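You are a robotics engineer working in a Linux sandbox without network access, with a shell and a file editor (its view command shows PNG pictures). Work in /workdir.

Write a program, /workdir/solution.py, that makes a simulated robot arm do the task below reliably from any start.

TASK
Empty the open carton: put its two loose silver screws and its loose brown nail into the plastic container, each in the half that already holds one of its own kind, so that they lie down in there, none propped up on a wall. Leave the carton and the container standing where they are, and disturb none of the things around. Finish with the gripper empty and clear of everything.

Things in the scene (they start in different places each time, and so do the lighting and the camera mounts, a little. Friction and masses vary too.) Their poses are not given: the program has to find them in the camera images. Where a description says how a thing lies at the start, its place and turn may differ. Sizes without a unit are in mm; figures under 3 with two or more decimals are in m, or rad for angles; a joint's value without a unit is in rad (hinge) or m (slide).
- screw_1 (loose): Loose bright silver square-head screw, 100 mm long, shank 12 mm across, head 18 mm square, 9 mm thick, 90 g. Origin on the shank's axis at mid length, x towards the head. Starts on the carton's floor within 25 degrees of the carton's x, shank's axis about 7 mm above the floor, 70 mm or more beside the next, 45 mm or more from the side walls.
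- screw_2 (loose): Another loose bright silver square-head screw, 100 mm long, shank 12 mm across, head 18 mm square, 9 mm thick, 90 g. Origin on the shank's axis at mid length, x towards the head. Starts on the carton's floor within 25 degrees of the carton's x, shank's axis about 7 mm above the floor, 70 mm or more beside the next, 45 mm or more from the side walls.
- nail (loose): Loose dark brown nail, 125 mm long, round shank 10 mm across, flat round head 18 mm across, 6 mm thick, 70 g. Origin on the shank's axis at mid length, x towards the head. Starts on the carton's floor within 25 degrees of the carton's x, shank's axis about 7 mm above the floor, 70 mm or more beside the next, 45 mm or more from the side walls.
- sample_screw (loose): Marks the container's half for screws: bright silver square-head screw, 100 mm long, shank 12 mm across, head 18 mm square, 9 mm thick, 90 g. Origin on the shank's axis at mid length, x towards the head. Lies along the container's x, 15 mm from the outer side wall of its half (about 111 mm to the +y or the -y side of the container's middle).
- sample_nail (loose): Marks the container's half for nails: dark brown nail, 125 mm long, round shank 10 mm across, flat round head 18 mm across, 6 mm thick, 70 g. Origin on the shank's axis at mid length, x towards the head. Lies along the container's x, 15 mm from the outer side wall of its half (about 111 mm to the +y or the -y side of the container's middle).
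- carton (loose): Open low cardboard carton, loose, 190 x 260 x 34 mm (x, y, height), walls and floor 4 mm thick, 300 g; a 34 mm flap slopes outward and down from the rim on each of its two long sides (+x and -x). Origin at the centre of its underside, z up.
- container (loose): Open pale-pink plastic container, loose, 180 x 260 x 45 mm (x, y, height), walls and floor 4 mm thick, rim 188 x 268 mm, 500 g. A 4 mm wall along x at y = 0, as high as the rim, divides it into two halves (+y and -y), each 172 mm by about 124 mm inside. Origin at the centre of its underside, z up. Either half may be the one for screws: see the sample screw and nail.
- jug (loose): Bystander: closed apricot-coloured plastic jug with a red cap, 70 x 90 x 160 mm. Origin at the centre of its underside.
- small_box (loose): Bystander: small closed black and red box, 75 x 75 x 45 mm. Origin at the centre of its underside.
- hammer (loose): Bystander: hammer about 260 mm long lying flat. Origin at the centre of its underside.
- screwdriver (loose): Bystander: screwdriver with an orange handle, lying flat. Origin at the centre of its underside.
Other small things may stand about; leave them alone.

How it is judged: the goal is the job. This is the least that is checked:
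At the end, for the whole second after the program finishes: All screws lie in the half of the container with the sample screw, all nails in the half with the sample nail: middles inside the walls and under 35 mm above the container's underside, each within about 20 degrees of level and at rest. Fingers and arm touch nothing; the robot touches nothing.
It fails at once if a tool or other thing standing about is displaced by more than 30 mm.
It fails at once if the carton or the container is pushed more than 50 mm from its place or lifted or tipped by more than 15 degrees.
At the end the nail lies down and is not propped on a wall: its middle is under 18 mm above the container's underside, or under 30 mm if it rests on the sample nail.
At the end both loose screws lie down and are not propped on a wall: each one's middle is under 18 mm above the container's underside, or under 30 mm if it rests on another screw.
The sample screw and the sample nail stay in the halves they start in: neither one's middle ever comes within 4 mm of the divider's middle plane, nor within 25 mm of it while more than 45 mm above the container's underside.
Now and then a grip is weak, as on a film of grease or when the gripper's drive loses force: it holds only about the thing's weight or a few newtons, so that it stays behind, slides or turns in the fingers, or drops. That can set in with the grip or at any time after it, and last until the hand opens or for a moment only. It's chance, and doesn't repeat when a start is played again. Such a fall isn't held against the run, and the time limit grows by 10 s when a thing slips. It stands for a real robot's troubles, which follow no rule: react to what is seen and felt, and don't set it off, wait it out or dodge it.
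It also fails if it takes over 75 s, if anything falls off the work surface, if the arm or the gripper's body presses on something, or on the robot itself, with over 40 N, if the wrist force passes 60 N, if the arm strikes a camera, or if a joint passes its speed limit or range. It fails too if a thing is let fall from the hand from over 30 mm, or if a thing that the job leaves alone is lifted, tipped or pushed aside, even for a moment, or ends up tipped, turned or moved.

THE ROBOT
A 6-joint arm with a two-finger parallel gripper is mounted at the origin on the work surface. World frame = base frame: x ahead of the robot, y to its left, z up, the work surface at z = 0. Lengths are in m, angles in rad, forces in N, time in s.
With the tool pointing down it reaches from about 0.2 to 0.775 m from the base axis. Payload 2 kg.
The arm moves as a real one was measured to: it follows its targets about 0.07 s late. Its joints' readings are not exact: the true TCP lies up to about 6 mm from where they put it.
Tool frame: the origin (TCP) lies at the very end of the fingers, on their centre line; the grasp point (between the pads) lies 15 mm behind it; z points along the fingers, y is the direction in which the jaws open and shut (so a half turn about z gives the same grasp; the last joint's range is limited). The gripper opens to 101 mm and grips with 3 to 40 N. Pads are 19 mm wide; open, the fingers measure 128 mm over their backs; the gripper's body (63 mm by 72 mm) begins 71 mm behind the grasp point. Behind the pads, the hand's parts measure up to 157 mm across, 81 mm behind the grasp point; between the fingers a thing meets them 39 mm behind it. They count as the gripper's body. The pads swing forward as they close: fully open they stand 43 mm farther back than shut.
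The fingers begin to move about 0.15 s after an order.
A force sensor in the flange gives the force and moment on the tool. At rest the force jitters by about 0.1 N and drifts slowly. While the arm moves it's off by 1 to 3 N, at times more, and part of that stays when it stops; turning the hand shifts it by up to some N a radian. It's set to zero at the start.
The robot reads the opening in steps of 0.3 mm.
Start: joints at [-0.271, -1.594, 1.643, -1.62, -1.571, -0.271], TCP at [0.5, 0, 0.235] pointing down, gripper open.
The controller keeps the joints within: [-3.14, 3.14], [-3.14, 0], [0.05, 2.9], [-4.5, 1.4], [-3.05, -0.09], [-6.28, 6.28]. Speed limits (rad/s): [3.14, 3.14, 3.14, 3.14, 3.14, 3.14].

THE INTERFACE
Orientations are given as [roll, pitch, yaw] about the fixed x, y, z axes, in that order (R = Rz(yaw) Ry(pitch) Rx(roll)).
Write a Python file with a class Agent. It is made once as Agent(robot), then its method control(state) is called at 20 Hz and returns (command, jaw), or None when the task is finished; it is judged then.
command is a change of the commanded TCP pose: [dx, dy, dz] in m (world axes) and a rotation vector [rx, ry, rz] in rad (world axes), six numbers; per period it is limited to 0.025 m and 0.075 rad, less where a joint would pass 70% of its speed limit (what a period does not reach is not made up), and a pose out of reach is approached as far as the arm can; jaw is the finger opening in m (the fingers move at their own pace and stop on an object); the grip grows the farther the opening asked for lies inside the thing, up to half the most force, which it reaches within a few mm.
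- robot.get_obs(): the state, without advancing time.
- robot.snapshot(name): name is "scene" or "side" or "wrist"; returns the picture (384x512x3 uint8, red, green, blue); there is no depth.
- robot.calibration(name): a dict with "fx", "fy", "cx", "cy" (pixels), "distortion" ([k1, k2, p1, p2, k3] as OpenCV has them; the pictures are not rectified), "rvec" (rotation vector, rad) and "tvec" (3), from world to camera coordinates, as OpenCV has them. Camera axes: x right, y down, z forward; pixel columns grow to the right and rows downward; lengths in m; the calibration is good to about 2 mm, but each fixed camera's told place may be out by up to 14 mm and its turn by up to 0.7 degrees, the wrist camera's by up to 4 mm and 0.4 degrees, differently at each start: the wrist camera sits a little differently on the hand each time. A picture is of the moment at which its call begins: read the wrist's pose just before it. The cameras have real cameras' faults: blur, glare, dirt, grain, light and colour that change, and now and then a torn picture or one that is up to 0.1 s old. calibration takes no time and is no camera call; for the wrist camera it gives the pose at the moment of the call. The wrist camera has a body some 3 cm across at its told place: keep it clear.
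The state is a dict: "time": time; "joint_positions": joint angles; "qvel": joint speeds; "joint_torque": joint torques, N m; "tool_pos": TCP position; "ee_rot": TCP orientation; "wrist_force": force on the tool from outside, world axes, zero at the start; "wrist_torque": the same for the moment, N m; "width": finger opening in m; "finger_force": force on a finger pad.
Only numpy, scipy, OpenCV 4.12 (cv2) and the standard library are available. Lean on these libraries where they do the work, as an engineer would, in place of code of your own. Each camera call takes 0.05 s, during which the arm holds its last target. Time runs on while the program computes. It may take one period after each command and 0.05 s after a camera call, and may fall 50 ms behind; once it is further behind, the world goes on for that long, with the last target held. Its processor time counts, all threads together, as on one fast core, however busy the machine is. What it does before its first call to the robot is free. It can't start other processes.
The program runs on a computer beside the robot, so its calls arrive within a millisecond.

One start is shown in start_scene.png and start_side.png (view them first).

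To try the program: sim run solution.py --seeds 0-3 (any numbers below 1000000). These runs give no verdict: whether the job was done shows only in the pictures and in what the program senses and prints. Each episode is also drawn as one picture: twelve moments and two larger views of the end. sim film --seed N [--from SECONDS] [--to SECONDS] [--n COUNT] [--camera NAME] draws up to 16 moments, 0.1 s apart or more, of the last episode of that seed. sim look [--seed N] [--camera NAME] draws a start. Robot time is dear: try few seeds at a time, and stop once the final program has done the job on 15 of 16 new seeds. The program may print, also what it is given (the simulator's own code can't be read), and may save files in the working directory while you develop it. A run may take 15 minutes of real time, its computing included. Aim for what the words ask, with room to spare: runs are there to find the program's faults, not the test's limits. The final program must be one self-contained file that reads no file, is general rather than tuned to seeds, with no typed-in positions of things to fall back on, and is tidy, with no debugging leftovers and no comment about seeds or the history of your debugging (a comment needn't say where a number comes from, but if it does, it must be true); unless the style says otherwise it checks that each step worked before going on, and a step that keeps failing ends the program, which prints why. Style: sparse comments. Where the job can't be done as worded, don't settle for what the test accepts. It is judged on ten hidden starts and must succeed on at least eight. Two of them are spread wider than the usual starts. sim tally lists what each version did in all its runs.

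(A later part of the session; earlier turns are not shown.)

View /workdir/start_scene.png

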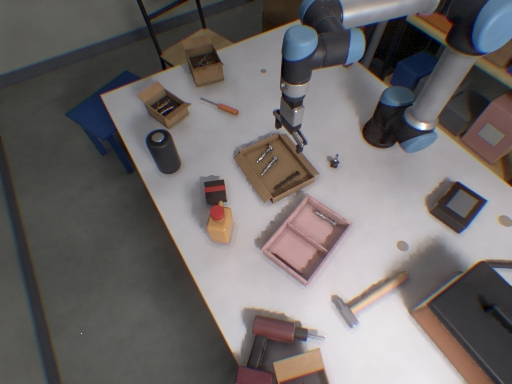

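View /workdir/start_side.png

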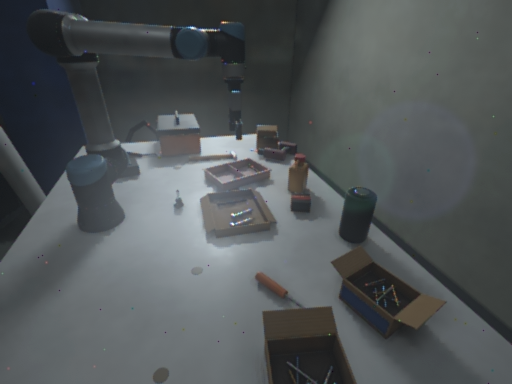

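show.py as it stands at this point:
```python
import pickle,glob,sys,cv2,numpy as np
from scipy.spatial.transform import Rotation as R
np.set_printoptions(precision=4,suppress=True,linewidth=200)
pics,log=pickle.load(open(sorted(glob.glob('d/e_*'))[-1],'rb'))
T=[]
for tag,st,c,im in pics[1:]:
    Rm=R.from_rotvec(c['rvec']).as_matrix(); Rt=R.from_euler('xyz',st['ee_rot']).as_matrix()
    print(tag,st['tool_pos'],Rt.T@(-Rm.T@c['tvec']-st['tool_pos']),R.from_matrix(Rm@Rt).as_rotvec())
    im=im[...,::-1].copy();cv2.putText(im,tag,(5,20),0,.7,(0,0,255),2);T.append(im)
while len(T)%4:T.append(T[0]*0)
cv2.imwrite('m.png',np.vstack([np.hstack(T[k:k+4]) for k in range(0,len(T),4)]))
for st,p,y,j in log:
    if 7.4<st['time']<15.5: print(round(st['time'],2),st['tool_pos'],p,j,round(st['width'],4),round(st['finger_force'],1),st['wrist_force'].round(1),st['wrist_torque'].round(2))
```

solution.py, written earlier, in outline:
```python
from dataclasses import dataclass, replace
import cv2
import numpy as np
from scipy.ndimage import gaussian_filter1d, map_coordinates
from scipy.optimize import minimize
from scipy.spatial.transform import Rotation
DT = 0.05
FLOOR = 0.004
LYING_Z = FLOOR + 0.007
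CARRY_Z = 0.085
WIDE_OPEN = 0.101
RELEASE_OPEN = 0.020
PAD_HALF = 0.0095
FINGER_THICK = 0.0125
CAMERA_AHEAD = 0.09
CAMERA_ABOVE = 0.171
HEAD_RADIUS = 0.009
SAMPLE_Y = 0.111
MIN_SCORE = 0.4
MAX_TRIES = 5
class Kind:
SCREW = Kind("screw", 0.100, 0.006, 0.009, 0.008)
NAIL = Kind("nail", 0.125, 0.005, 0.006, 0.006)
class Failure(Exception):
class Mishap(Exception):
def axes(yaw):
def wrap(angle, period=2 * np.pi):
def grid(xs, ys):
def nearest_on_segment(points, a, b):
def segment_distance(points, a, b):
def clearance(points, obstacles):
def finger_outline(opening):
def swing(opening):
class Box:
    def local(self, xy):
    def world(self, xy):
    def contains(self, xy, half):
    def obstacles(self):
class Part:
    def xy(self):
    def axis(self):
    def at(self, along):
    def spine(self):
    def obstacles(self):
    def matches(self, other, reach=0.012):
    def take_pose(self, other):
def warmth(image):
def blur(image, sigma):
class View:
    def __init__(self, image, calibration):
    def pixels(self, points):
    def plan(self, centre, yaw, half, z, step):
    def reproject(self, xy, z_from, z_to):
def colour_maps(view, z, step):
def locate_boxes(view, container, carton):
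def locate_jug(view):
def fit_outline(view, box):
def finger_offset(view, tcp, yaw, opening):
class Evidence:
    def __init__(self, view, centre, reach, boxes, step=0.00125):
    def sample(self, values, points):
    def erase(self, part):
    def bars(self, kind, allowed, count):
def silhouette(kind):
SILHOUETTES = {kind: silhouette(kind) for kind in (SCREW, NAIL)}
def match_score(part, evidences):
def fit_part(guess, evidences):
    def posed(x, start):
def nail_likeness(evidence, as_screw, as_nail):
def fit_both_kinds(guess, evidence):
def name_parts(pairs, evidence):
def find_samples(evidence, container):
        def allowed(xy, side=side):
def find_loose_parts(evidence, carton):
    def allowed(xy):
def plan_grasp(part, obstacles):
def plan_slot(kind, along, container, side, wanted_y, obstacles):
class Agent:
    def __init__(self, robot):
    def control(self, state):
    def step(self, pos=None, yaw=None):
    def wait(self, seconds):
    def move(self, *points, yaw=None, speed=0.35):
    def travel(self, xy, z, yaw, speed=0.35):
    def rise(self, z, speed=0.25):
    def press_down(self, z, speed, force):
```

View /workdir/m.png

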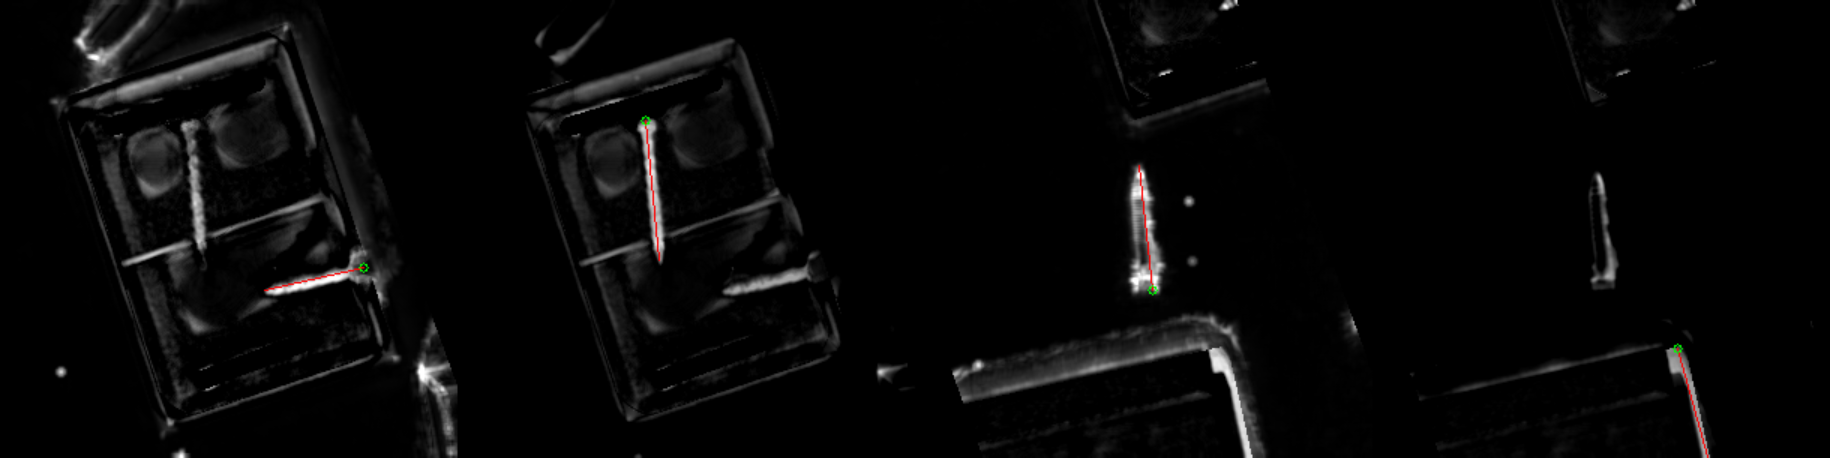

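```bash
cd /workdir; cat > devtail.py <<'E'

import pickle, time
np.set_printoptions(precision=4,suppress=True,linewidth=200)
_A=Agent
_fo,_np,_pg=fit_outline,name_parts,plan_grasp
def fit_outline(v,b):
    r=_fo(v,b); print(' outline',r[0],round(r[1],2),r[2],round(r[3],3)); return r
def name_parts(*a):
    r=_np(*a); print(' named',[(p.kind.name,round(float(p.score),2)) for p in r[0]],round(r[1],2)); return r
def plan_grasp(*a):
    r=_pg(*a); print(' grasp',np.array(r)); return r
_fp=fit_part
FITS=[]
def fit_part(g,E):
    r=_fp(g,E); FITS.append(r); return r
class Agent(_A):
    def __init__(s,r):
        s.log=[]; s.views=[]; s.nd=0; s.drop=None; s.rng=np.random.default_rng(int(abs(r.calibration('scene')['tvec'][0])*1e7)); super().__init__(r)
    def save(s):
        d=lambda p:(p.kind.name,p.pos,p.yaw,p.pitch,p.score)
        pickle.dump(dict(log=s.log,views=[(t,v.image,v.cal,v.eye,v.last_row,[d(p) for p in P]) for t,v,P in s.views],boxes=[(b.centre,b.yaw) for b in s.boxes],final=[d(p) for p in s.samples+s.parts]),open(f'/workdir/d/r_{time.time_ns()}.pk','wb'))
    def control(s,st):
        s.log.append((st,s.pos.copy(),s.jaw,s.holding))
        o=super().control(st)
        if o is None:
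            print(' eye',s.eye_error,s.finger_offsets,'table',s.table_z,[(p.kind.name,s.container.local(p.xy)) for p in s.samples+s.parts]); s.save(); return o
        if s.drop is not None and s.holding and s.drop(): s.drop='go'; s.n=5
        if s.drop=='go':
            s.n-=1; s.drop=lambda:False
        if getattr(s,'n',0)>0:
            s.n-=1; return o[0],min(0.022,st['width']+.005)
        return o
    def look(s):
        v=yield from super().look(); s.views.append((s.state['time'],v,[replace(p) for p in s.samples+s.parts])); return v
    def confirm(s,p,v,*a):
        old=p.xy.copy(); r=super().confirm(p,v,*a); f=FITS[-1]
        print(f" {s.state['time']:.1f} confirm {p.kind.name} {r} {f.score:.2f} off {np.linalg.norm(f.xy-old)*1e3:.1f}"); return r
    def search(s,p):
        n=len(FITS)
        try: yield from super().search(p)
        finally: print(' search',[round(float(f.score),2) for f in FITS[n:]])
        print(f" {s.state['time']:.1f} found",p.pos,round(p.pitch,2),'cont',s.container.local(p.xy),'cart',s.carton.local(p.xy),s.is_home(p))
    def place(s,p,a):
        print(f" {s.state['time']:.1f} held {p.kind.name} {s.state['width']:.4f} {s.state['finger_force']:.1f} table {s.table_z}")
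        s.drop=None
        if s.nd<DROPS and not getattr(p,'dropped',False):
            s.nd+=1; p.dropped=True; d0=np.linalg.norm(s.pos[:2]-s.container.centre); d=s.rng.uniform(.11,max(d0,.12)) if s.rng.random()<.5 else s.rng.uniform(.11,.2)
            s.drop=lambda: np.linalg.norm(s.pos[:2]-s.container.centre)<d
        yield from super().place(p,a)
E
cat > mk.sh <<'E'
(cat solution.py; echo "DROPS=${1:-0}"; cat devtail.py) > dev.py
E
cat > show.py <<'E'
import pickle,glob,sys
from solution import *
def load(k):
    r=pickle.load(open(sorted(glob.glob('d/r_*'))[k],'rb'))
    mkp=lambda p:Part(SCREW if p[0]=='screw' else NAIL,*p[1:])
    V=[]
    for t,im,cal,eye,lr,P in r['views']:
        v=View(im,cal);v.eye=eye;v.last_row=lr;v.t=t;v.P=[mkp(p) for p in P];V.append(v)
    B=(Box((0.094, 0.134), (0.086, 0.126), 0.045, True,*r['boxes'][0]),Box((0.122, 0.130), (0.091, 0.126), 0.034, False,*r['boxes'][1]))
    return r,V,B,[mkp(p) for p in r['final']]
if __name__=='__main__':
  T=[]
  for k in sys.argv[1:]:
    r,V,B,F=load(int(k))
    for i,v in enumerate(V):
        if i==0: continue
        im=v.image[:260,56:456,::-1].copy()
        for p in (V[i+1].P if i+1<len(V) else F):
            q=(v.pixels(p.spine()[[0,-1]])-[56,0]).round().astype(int).clip(-2000,2000)
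            cv2.circle(im,q[0],2,(0,0,255),-1);cv2.circle(im,q[1],2,(0,255,0),-1)
        for b in B:
            for x,y in grid([-1,1],[-1,1]).reshape(-1,2):
                cv2.circle(im,(v.pixels(np.r_[b.world((x*(b.inside[0]+.004),y*.13)),b.height])-[56,0]).round().astype(int).clip(-2000,2000),2,(255,0,0),-1)
        cv2.putText(im,f'{k}:{i} {v.t:.1f}',(5,20),0,.6,(0,0,255),2);T.append(im)
    while len(T)%5:T.append(T[0]*0)
  cv2.imwrite('m.png',np.vstack([np.hstack(T[k:k+5]) for k in range(0,len(T),5)]))
E
sh mk.sh; sim run dev.py --seeds 24,29,18 ; python3 show.py -3 -2 -1
```

View /workdir/m.png

```text
seed 24: ran (66.83 s, 3.13 s of it while the program computed)
  peaks (forces smoothed over 0.04 s; joint_speed as a share of its limit): {'wrist_N': 22.45, 'joint_speed': 0.56}
  printed:
     outline [0.4823 0.2524] 2.2 [0.0895 0.1325] 0.023
     named [('nail', 0.2), ('screw', 0.76)] 0.25
     outline [ 0.6125 -0.1401] 1.71 [0.1205 0.13  ] 0.039
     named [('nail', 0.93), ('screw', 0.93), ('screw', 0.92)] 1.65
     5.2 confirm nail True 0.93 off 0.6
     grasp [0.013  0.0045 0.     0.036 ]
     8.6 held nail 0.0083 18.3 table -0.004070802400762864
     14.0 confirm nail True 0.69 off 2.1
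     15.8 confirm screw True 0.95 off 3.9
     grasp [0.012 0.008 0.    0.036]
     18.7 held screw 0.0105 18.3 table -0.003917803471434701
     23.9 confirm screw True 0.61 off 2.6
     25.6 confirm screw True 0.90 off 1.4
     grasp [0.012 0.008 0.    0.036]
     28.5 held screw 0.0105 18.5 table -0.004267401193952839
     33.9 confirm screw False 0.55 off 14.3
    33.9 s, screw: it does not lie where it was put
     34.7 confirm nail False 0.18 off 43.6
     34.7 confirm screw True 0.78 off 1.1
     34.7 confirm nail True 0.71 off 3.5
     34.7 confirm screw True 0.66 off 1.0
     search [0.18, 0.78, 0.71, 0.66, 0.59, 0.68, 0.48, 0.52, 0.44, 0.6]
     37.7 found [0.5802 0.2234 0.0349] 0.04 cont [-0.082  -0.0618] cart [ 0.3644 -0.0186] False
     grasp [0.008 0.008 0.002 0.036]
    41.1 s, screw: no firm grip
     42.5 confirm nail False 0.23 off 5.1
     42.5 confirm screw False 0.12 off 18.1
     42.5 confirm nail True 0.70 off 7.2
     42.5 confirm screw True 0.90 off 8.1
     search [0.23, 0.12, 0.7, 0.9, 0.79, 0.58, 0.47, 0.53, 0.47, 0.57]
     45.3 found [0.4571 0.2305 0.0107] 0.08 cont [-0.0039  0.0336] cart [0.3886 0.1023] True
     46.2 confirm nail True 0.70 off 8.0
     46.2 confirm screw True 0.72 off 8.2
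     46.2 confirm screw False 0.64 off 13.1
     46.9 confirm nail False 0.17 off 31.4
     46.9 confirm screw True 0.76 off 3.0
     46.9 confirm nail True 0.70 off 0.7
     46.9 confirm screw True 0.69 off 0.7
     search [0.17, 0.76, 0.7, 0.69, 0.55, 0.64, 0.55, 0.48, 0.49, 0.55]
     49.8 found [0.5828 0.2196 0.0285] -0.13 cont [-0.0866 -0.0617] cart [ 0.3603 -0.0207] False
     grasp [ 0.0104 -0.019   0.      0.036 ]
    53.2 s, screw: no firm grip
     54.5 confirm nail False 0.20 off 5.5
     54.5 confirm screw False 0.20 off 16.0
     54.5 confirm nail True 0.73 off 6.1
     54.5 confirm screw True 0.89 off 7.7
     search [0.2, 0.2, 0.73, 0.89, 0.76, 0.55, 0.48, 0.5, 0.46, 0.56]
     57.4 found [0.4612 0.2262 0.0269] -0.46 cont [-0.0098  0.0328] cart [0.3838 0.0988] False
     grasp [ 0.006  0.008 -0.002  0.028]
     61.1 held screw 0.0083 15.9 table -0.004267401193952839
     64.5 confirm screw True 0.56 off 4.4
     65.3 confirm nail True 0.70 off 7.0
     65.3 confirm screw True 0.75 off 8.4
     65.3 confirm screw True 0.68 off 0.8
    Done: all three parts lie in their halves.
     eye [ 0.      0.0026 -0.0088] [np.float64(0.0026000000000000003), np.float64(0.0026000000000000003), np.float64(0.0026000000000000003)] table -0.004267401193952839 [('nail', array([ 0.0539, -0.0945])), ('screw', array([0.0101, 0.1099])), ('nail', array([-0.0087, -0.0553])), ('screw', array([-0.006 ,  0.0719])), ('screw', array([0.0036, 0.0378]))]
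seed 29: ran (39.28 s, 0.62 s of it while the program computed)
  peaks (forces smoothed over 0.04 s; joint_speed as a share of its limit): {'wrist_N': 13.87, 'joint_speed': 0.32}
  printed:
     outline [ 0.5021 -0.2805] 0.28 [0.0935 0.1335] 0.045
     named [('nail', 0.85), ('screw', 0.83)] 2.23
     outline [0.6009 0.2895] 1.54 [0.129  0.1195] 0.048
     named [('screw', 0.94), ('screw', 0.92), ('nail', 0.9)] 1.96
     5.7 confirm screw True 0.95 off 0.8
     grasp [0.012 0.008 0.    0.036]
     9.1 held screw 0.0105 18.3 table -0.004198689767143571
     14.9 confirm screw True 0.91 off 2.7
     16.7 confirm nail True 0.90 off 2.0
     grasp [0.013  0.0045 0.     0.036 ]
     19.6 held nail 0.0083 18.2 table -0.004141096789690034
     25.5 confirm nail True 0.88 off 1.7
     28.0 confirm screw True 0.94 off 0.3
     grasp [0.012 0.008 0.    0.036]
     30.9 held screw 0.0105 18.3 table -0.004189911716607719
     37.0 confirm screw True 0.88 off 2.9
     37.8 confirm screw True 0.88 off 1.2
     37.8 confirm screw True 0.89 off 0.8
     37.8 confirm nail True 0.88 off 0.9
    Done: all three parts lie in their halves.
     eye [ 0.     -0.0005 -0.0014] [np.float64(-0.0004), np.float64(-0.0006000000000000001), None] table -0.004189911716607719 [('nail', array([-0.0003, -0.1108])), ('screw', array([-0.0045,  0.1124])), ('screw', array([-0.0019,  0.0768])), ('screw', array([0.0008, 0.0415])), ('nail', array([ 0.0014, -0.0521]))]
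seed 18: ran (36.53 s, 0.68 s of it while the program computed)
  peaks (forces smoothed over 0.04 s; joint_speed as a share of its limit): {'wrist_N': 19.74, 'joint_speed': 0.4}
  printed:
     outline [0.5738 0.2189] 0.55 [0.0945 0.134 ] 0.041
     named [('screw', 0.82), ('nail', 0.64)] 0.89
     outline [ 0.5202 -0.2115] 1.24 [0.119 0.128] 0.045
     named [('nail', 0.93), ('screw', 0.92), ('screw', 0.91)] 1.54
     5.0 confirm screw True 0.94 off 1.3
     grasp [0.012 0.008 0.    0.036]
     8.3 held screw 0.0105 18.5 table -0.0037003479368607796
     13.6 confirm screw True 0.81 off 1.2
     15.3 confirm nail True 0.90 off 2.5
     grasp [0.013  0.0045 0.     0.036 ]
     18.2 held nail 0.0083 18.2 table -0.003561846972557044
     23.8 confirm nail True 0.89 off 0.3
     25.9 confirm screw True 0.92 off 1.6
     grasp [0.012 0.008 0.    0.036]
     28.8 held screw 0.0105 18.5 table -0.004034742394293432
     34.2 confirm screw True 0.82 off 1.4
     35.1 confirm nail True 0.89 off 0.8
     35.1 confirm screw True 0.84 off 0.6
     35.1 confirm screw True 0.87 off 0.2
    Done: all three parts lie in their halves.
     eye [ 0.     -0.0008  0.0007] [np.float64(-0.0008), np.float64(-0.0008), np.float64(-0.0008)] table -0.004034742394293432 [('screw', array([-0.003 , -0.1098])), ('nail', array([0.0051, 0.1105])), ('nail', array([-0.0006,  0.0534])), ('screw', array([ 0.0009, -0.0388])), ('screw', array([ 0.0011, -0.0742]))]
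seed 18 drawn, picture: /workdir/pics/film_5_18.png
seed 24 drawn, picture: /workdir/pics/film_5_24.png
seed 29 drawn, picture: /workdir/pics/film_5_29.png
3 run
```

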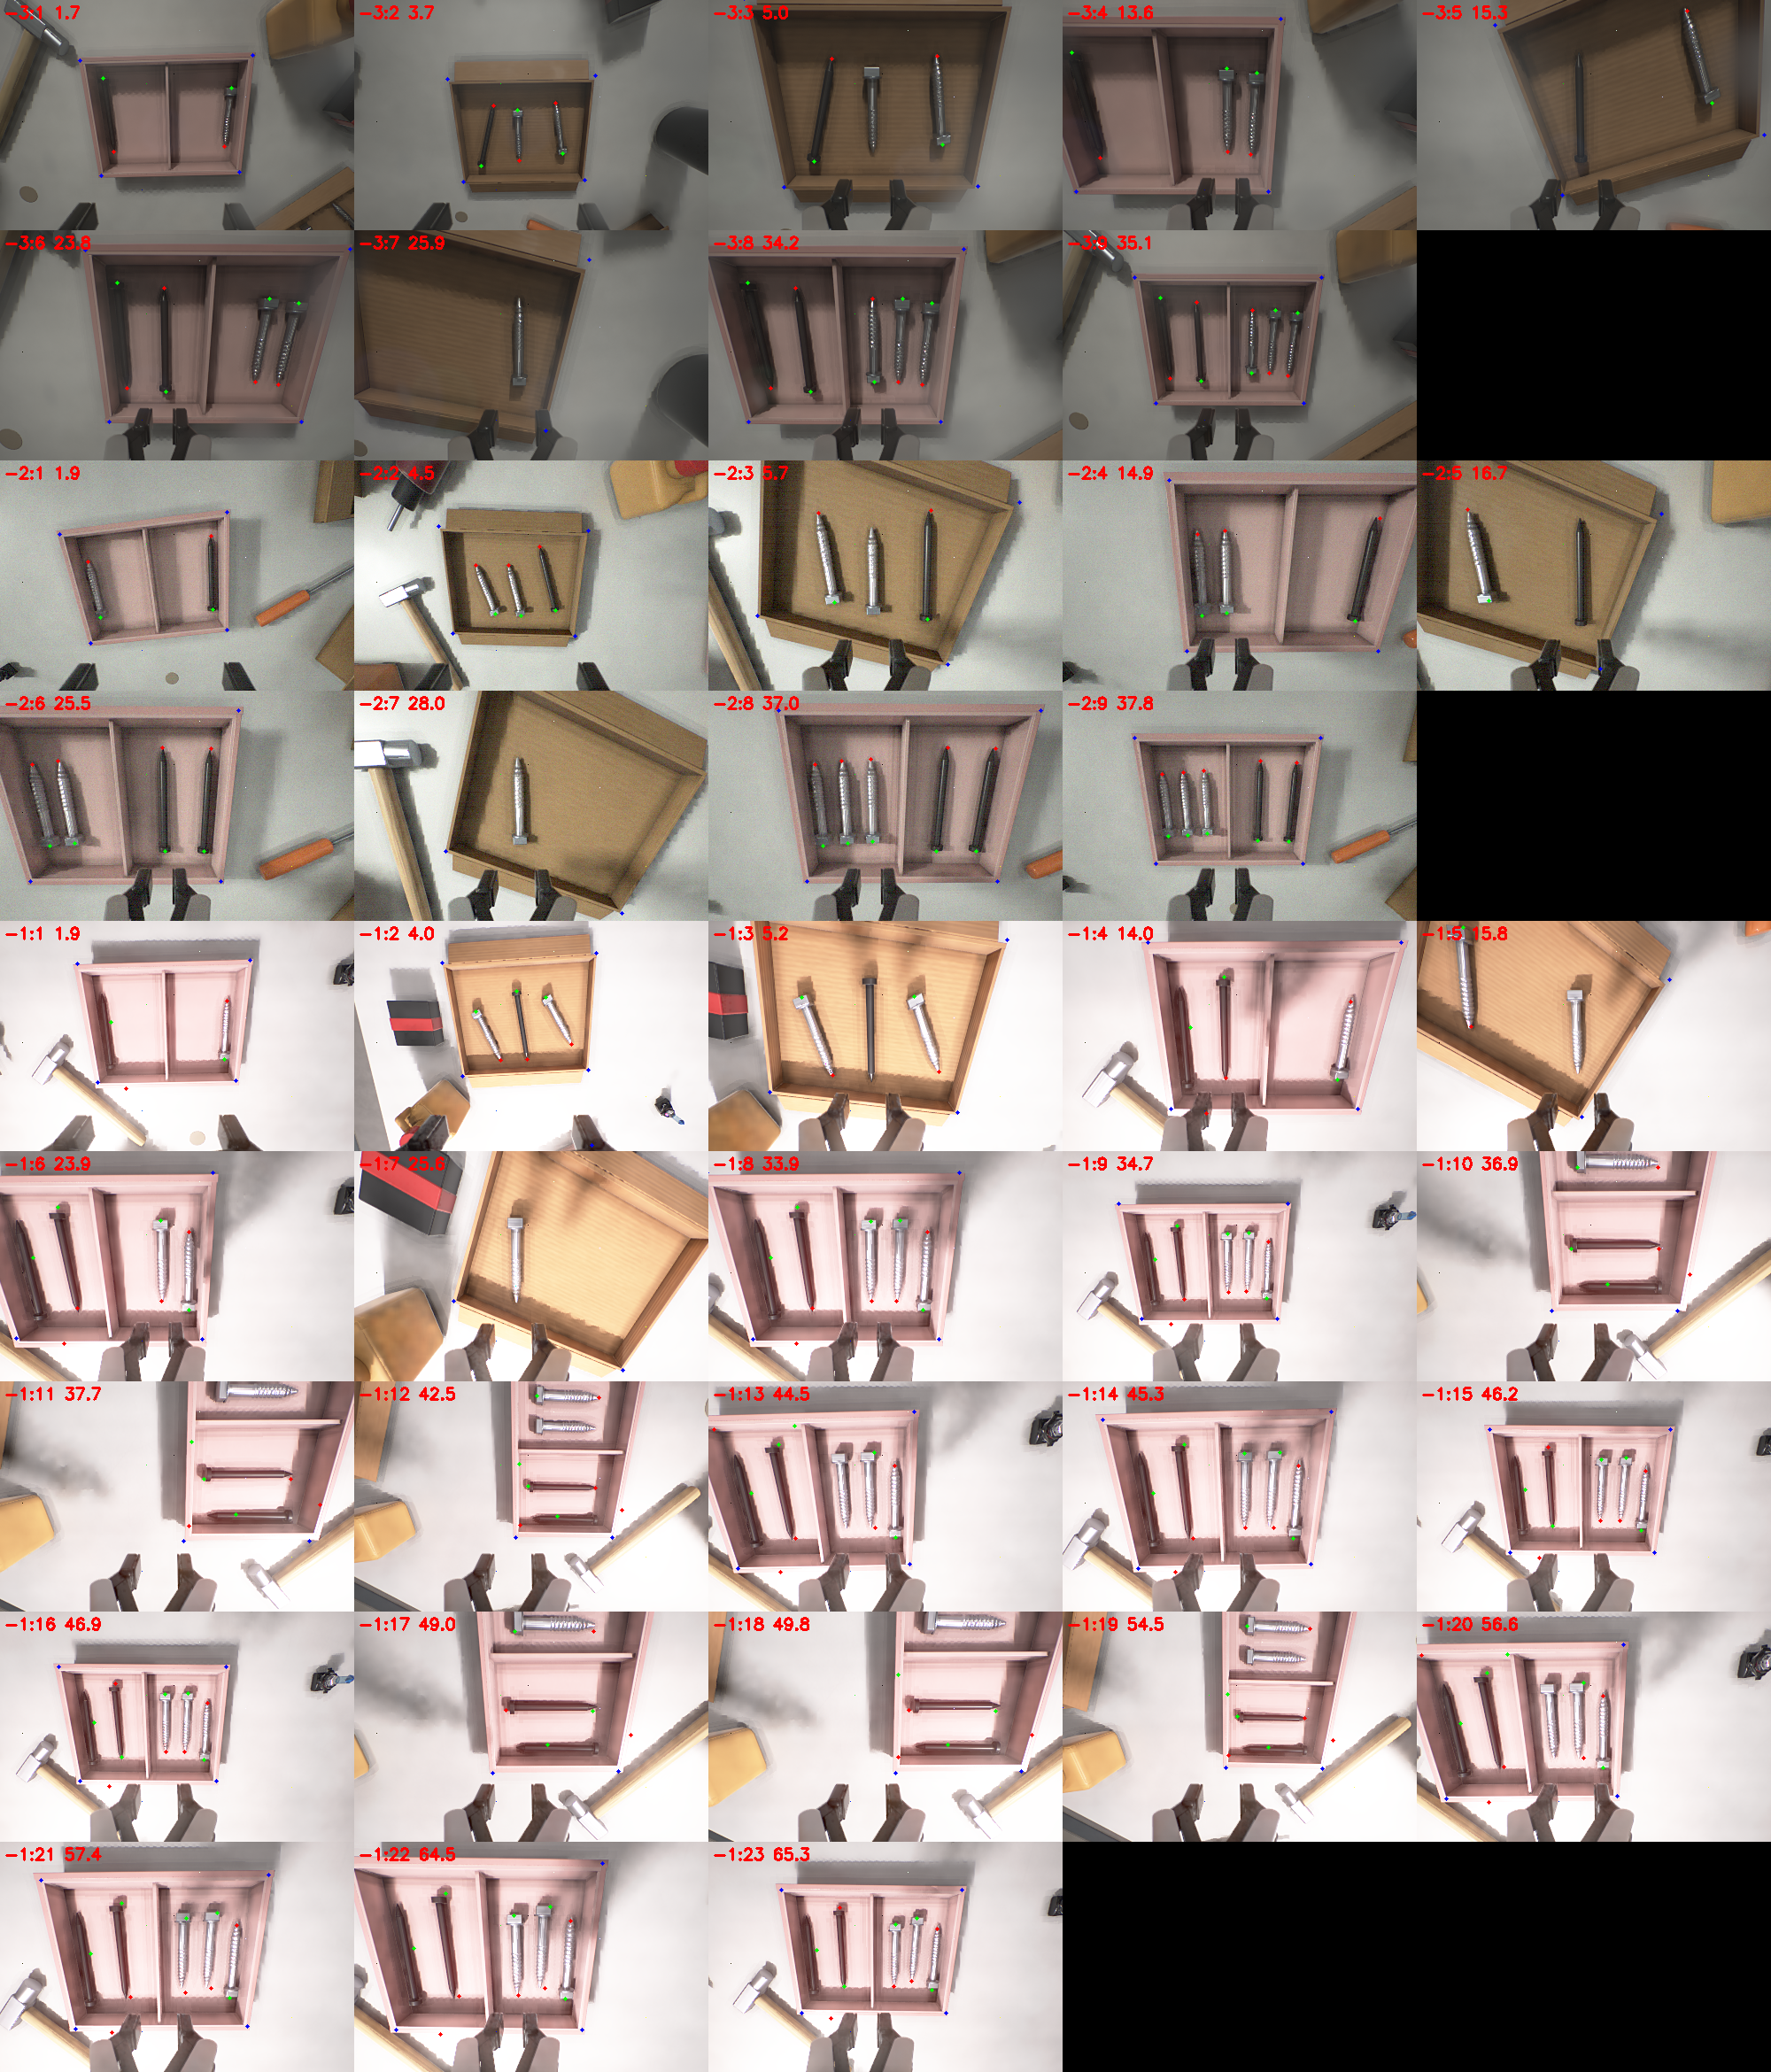

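```bash
cd /workdir; cat > t4.py <<'E'
from show import *
W=[]
g=lambda x:cv2.cvtColor(np.clip(x*255,0,255).astype('u1'),cv2.COLOR_GRAY2BGR)
for k,i in ((2,1),(2,8),(2,9),(2,10),(0,8),(1,9)):
    r,V,B,F=load(k); e=Evidence(V[i],B[0].centre,.17,B,.001)
    im=V[i].plan(B[0].centre,0,(.17,.17),LYING_Z,.001)[0]
    W.append(np.hstack([im[...,::-1],g(e.maps[SCREW]),g(e.maps[NAIL]),g(e.speckle),g(e.dark)]))
cv2.imwrite('m.png',np.vstack(W))
W=[]
for k in (0,1,2):
    r,V,B,F=load(k); b=B[1]
    im=V[2].plan(b.centre,b.yaw,(.15,.15),b.height,.0005)[0][...,::-1].copy()
    cv2.rectangle(im,(110,40),(490,560),(255,0,0)); W.append(im)
cv2.imwrite('m2.png',np.hstack(W))
E
python3 t4.py
```

View /workdir/m.png

View /workdir/m2.png

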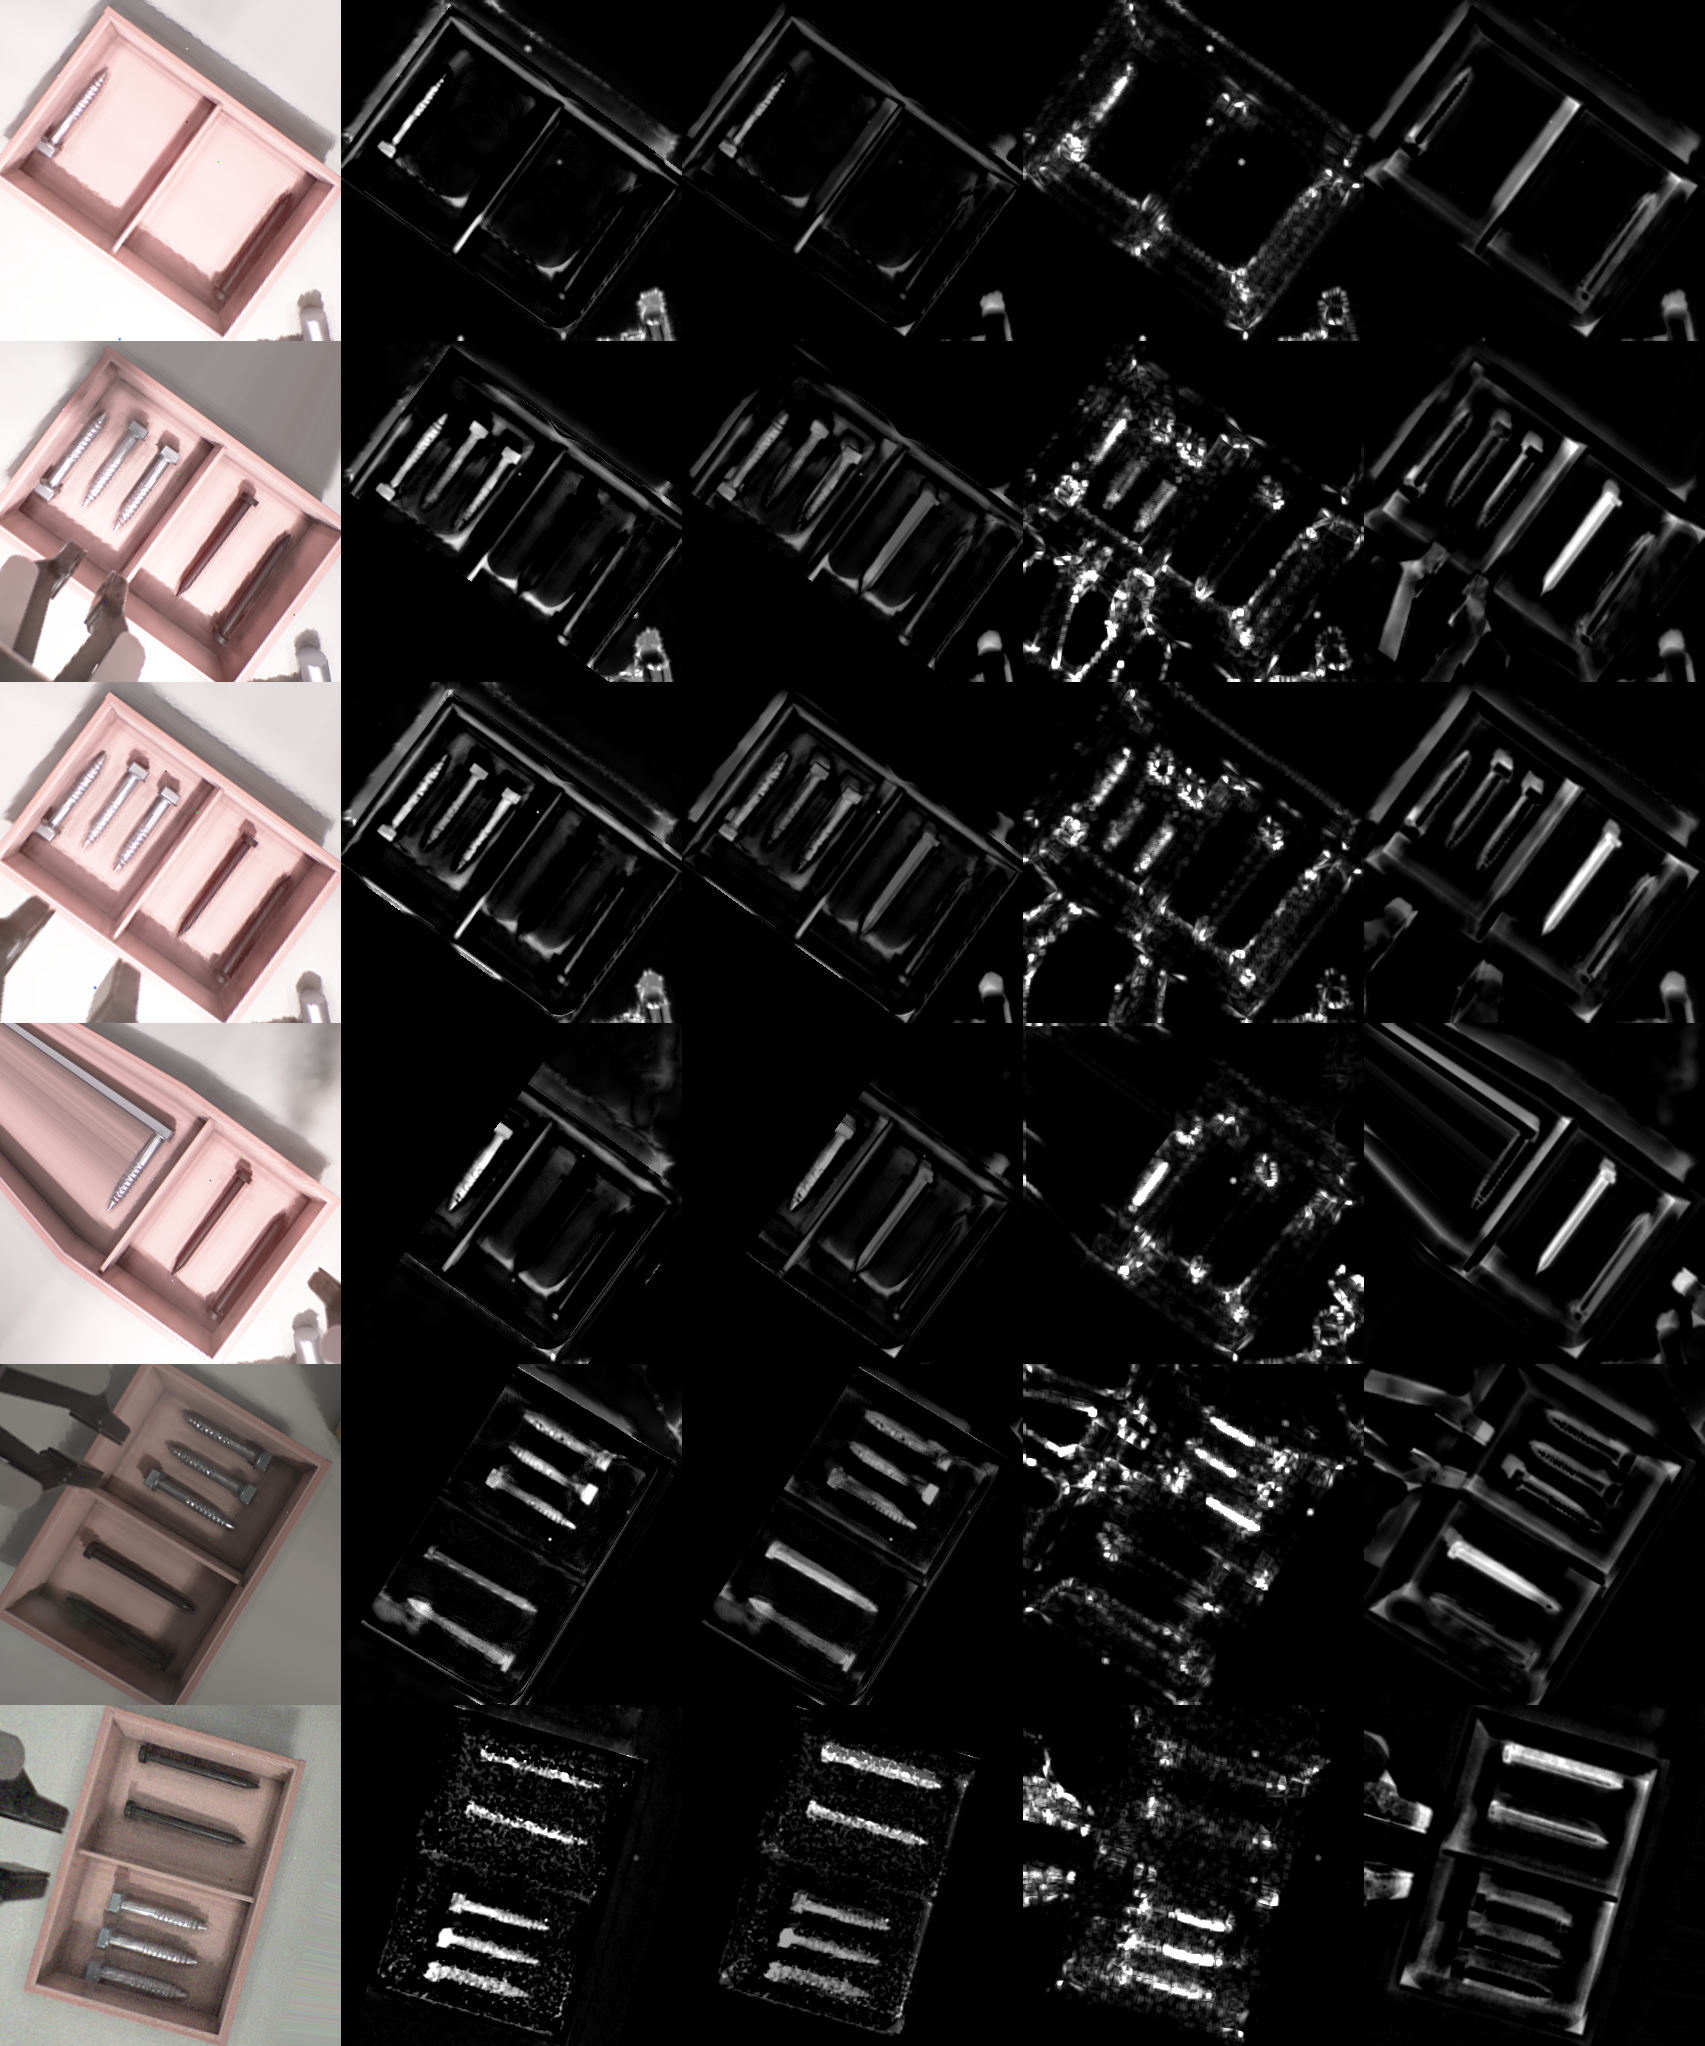

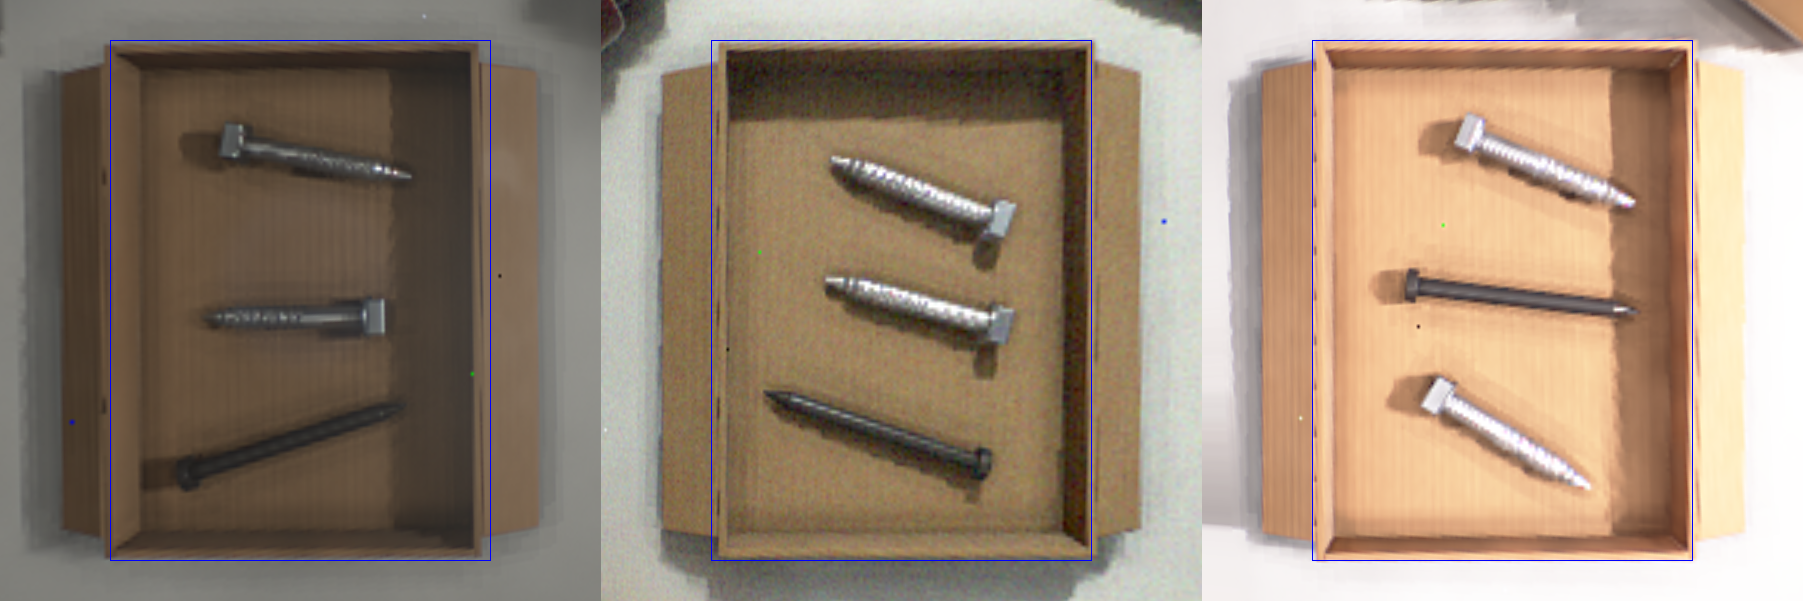

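```bash
cd /workdir; cat > t5.py <<'E'
from show import *
for k,i in ((2,1),(2,4),(2,9),(0,1),(1,1)):
    r,V,B,F=load(k); im=V[i].plan(B[0].centre,B[0].yaw,(.09,.095),.04,.001)[0].reshape(-1,3).astype(float)
    print(k,i,V[i].neutral,[(g,*np.median(im[abs(im[:,1]-g)<4],0)[[0,2]].astype(int).tolist()) for g in range(40,256,12) if (abs(im[:,1]-g)<4).sum()>40])
im=cv2.imread('d/look_wrist_24.png')[100:200,40:160,::-1].reshape(-1,3).astype(float)
print([(g,*np.median(im[abs(im[:,1]-g)<3],0)[[0,2]].astype(int).tolist()) for g in range(120,256,8) if (abs(im[:,1]-g)<3).sum()>20])
E
python3 t5.py
```

```text
2 1 0.028419495 [(76, 125, 75), (88, 139, 87), (100, 144, 97), (112, 157, 109), (124, 171, 121), (136, 185, 133), (148, 199, 144), (160, 214, 156), (172, 223, 170), (184, 230, 183), (196, 239, 194), (208, 244, 205), (220, 249, 219), (232, 253, 231), (244, 255, 240)]
2 4 0.031221867 [(52, 90, 54), (64, 99, 65), (76, 104, 75), (88, 120, 87), (100, 138, 98), (112, 151, 110), (124, 166, 122), (136, 177, 132), (148, 187, 146), (160, 202, 158), (172, 217, 170), (184, 226, 182), (196, 236, 194), (208, 242, 206), (220, 248, 219), (232, 252, 229), (244, 255, 242)]
2 9 0.029108047 [(40, 89, 42), (52, 101, 53), (64, 107, 64), (76, 116, 76), (88, 126, 88), (100, 138, 99), (112, 151, 110), (124, 165, 122), (136, 180, 134), (148, 196, 145), (160, 201, 162), (172, 215, 173), (184, 227, 183), (196, 237, 194), (208, 242, 206), (220, 247, 218), (232, 252, 230), (244, 252, 245)]
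0 1 0.030571938 [(40, 53, 38), (52, 63, 50), (64, 74, 60), (76, 91, 71), (88, 108, 83), (100, 122, 94), (112, 135, 104), (124, 146, 113)]
1 1 0.0033525913 [(52, 70, 57), (64, 80, 64), (76, 93, 73), (88, 105, 83), (100, 119, 95), (112, 133, 106), (124, 146, 114), (136, 161, 129), (148, 174, 140), (160, 188, 151), (172, 196, 159)]
[(120, 165, 116), (128, 178, 123), (136, 191, 131), (144, 190, 140), (152, 189, 149), (160, 206, 157), (168, 218, 165), (176, 225, 172), (184, 232, 179), (192, 237, 188), (200, 243, 198), (216, 249, 210), (224, 251, 223), (232, 253, 232), (240, 254, 239), (248, 255, 247)]
```

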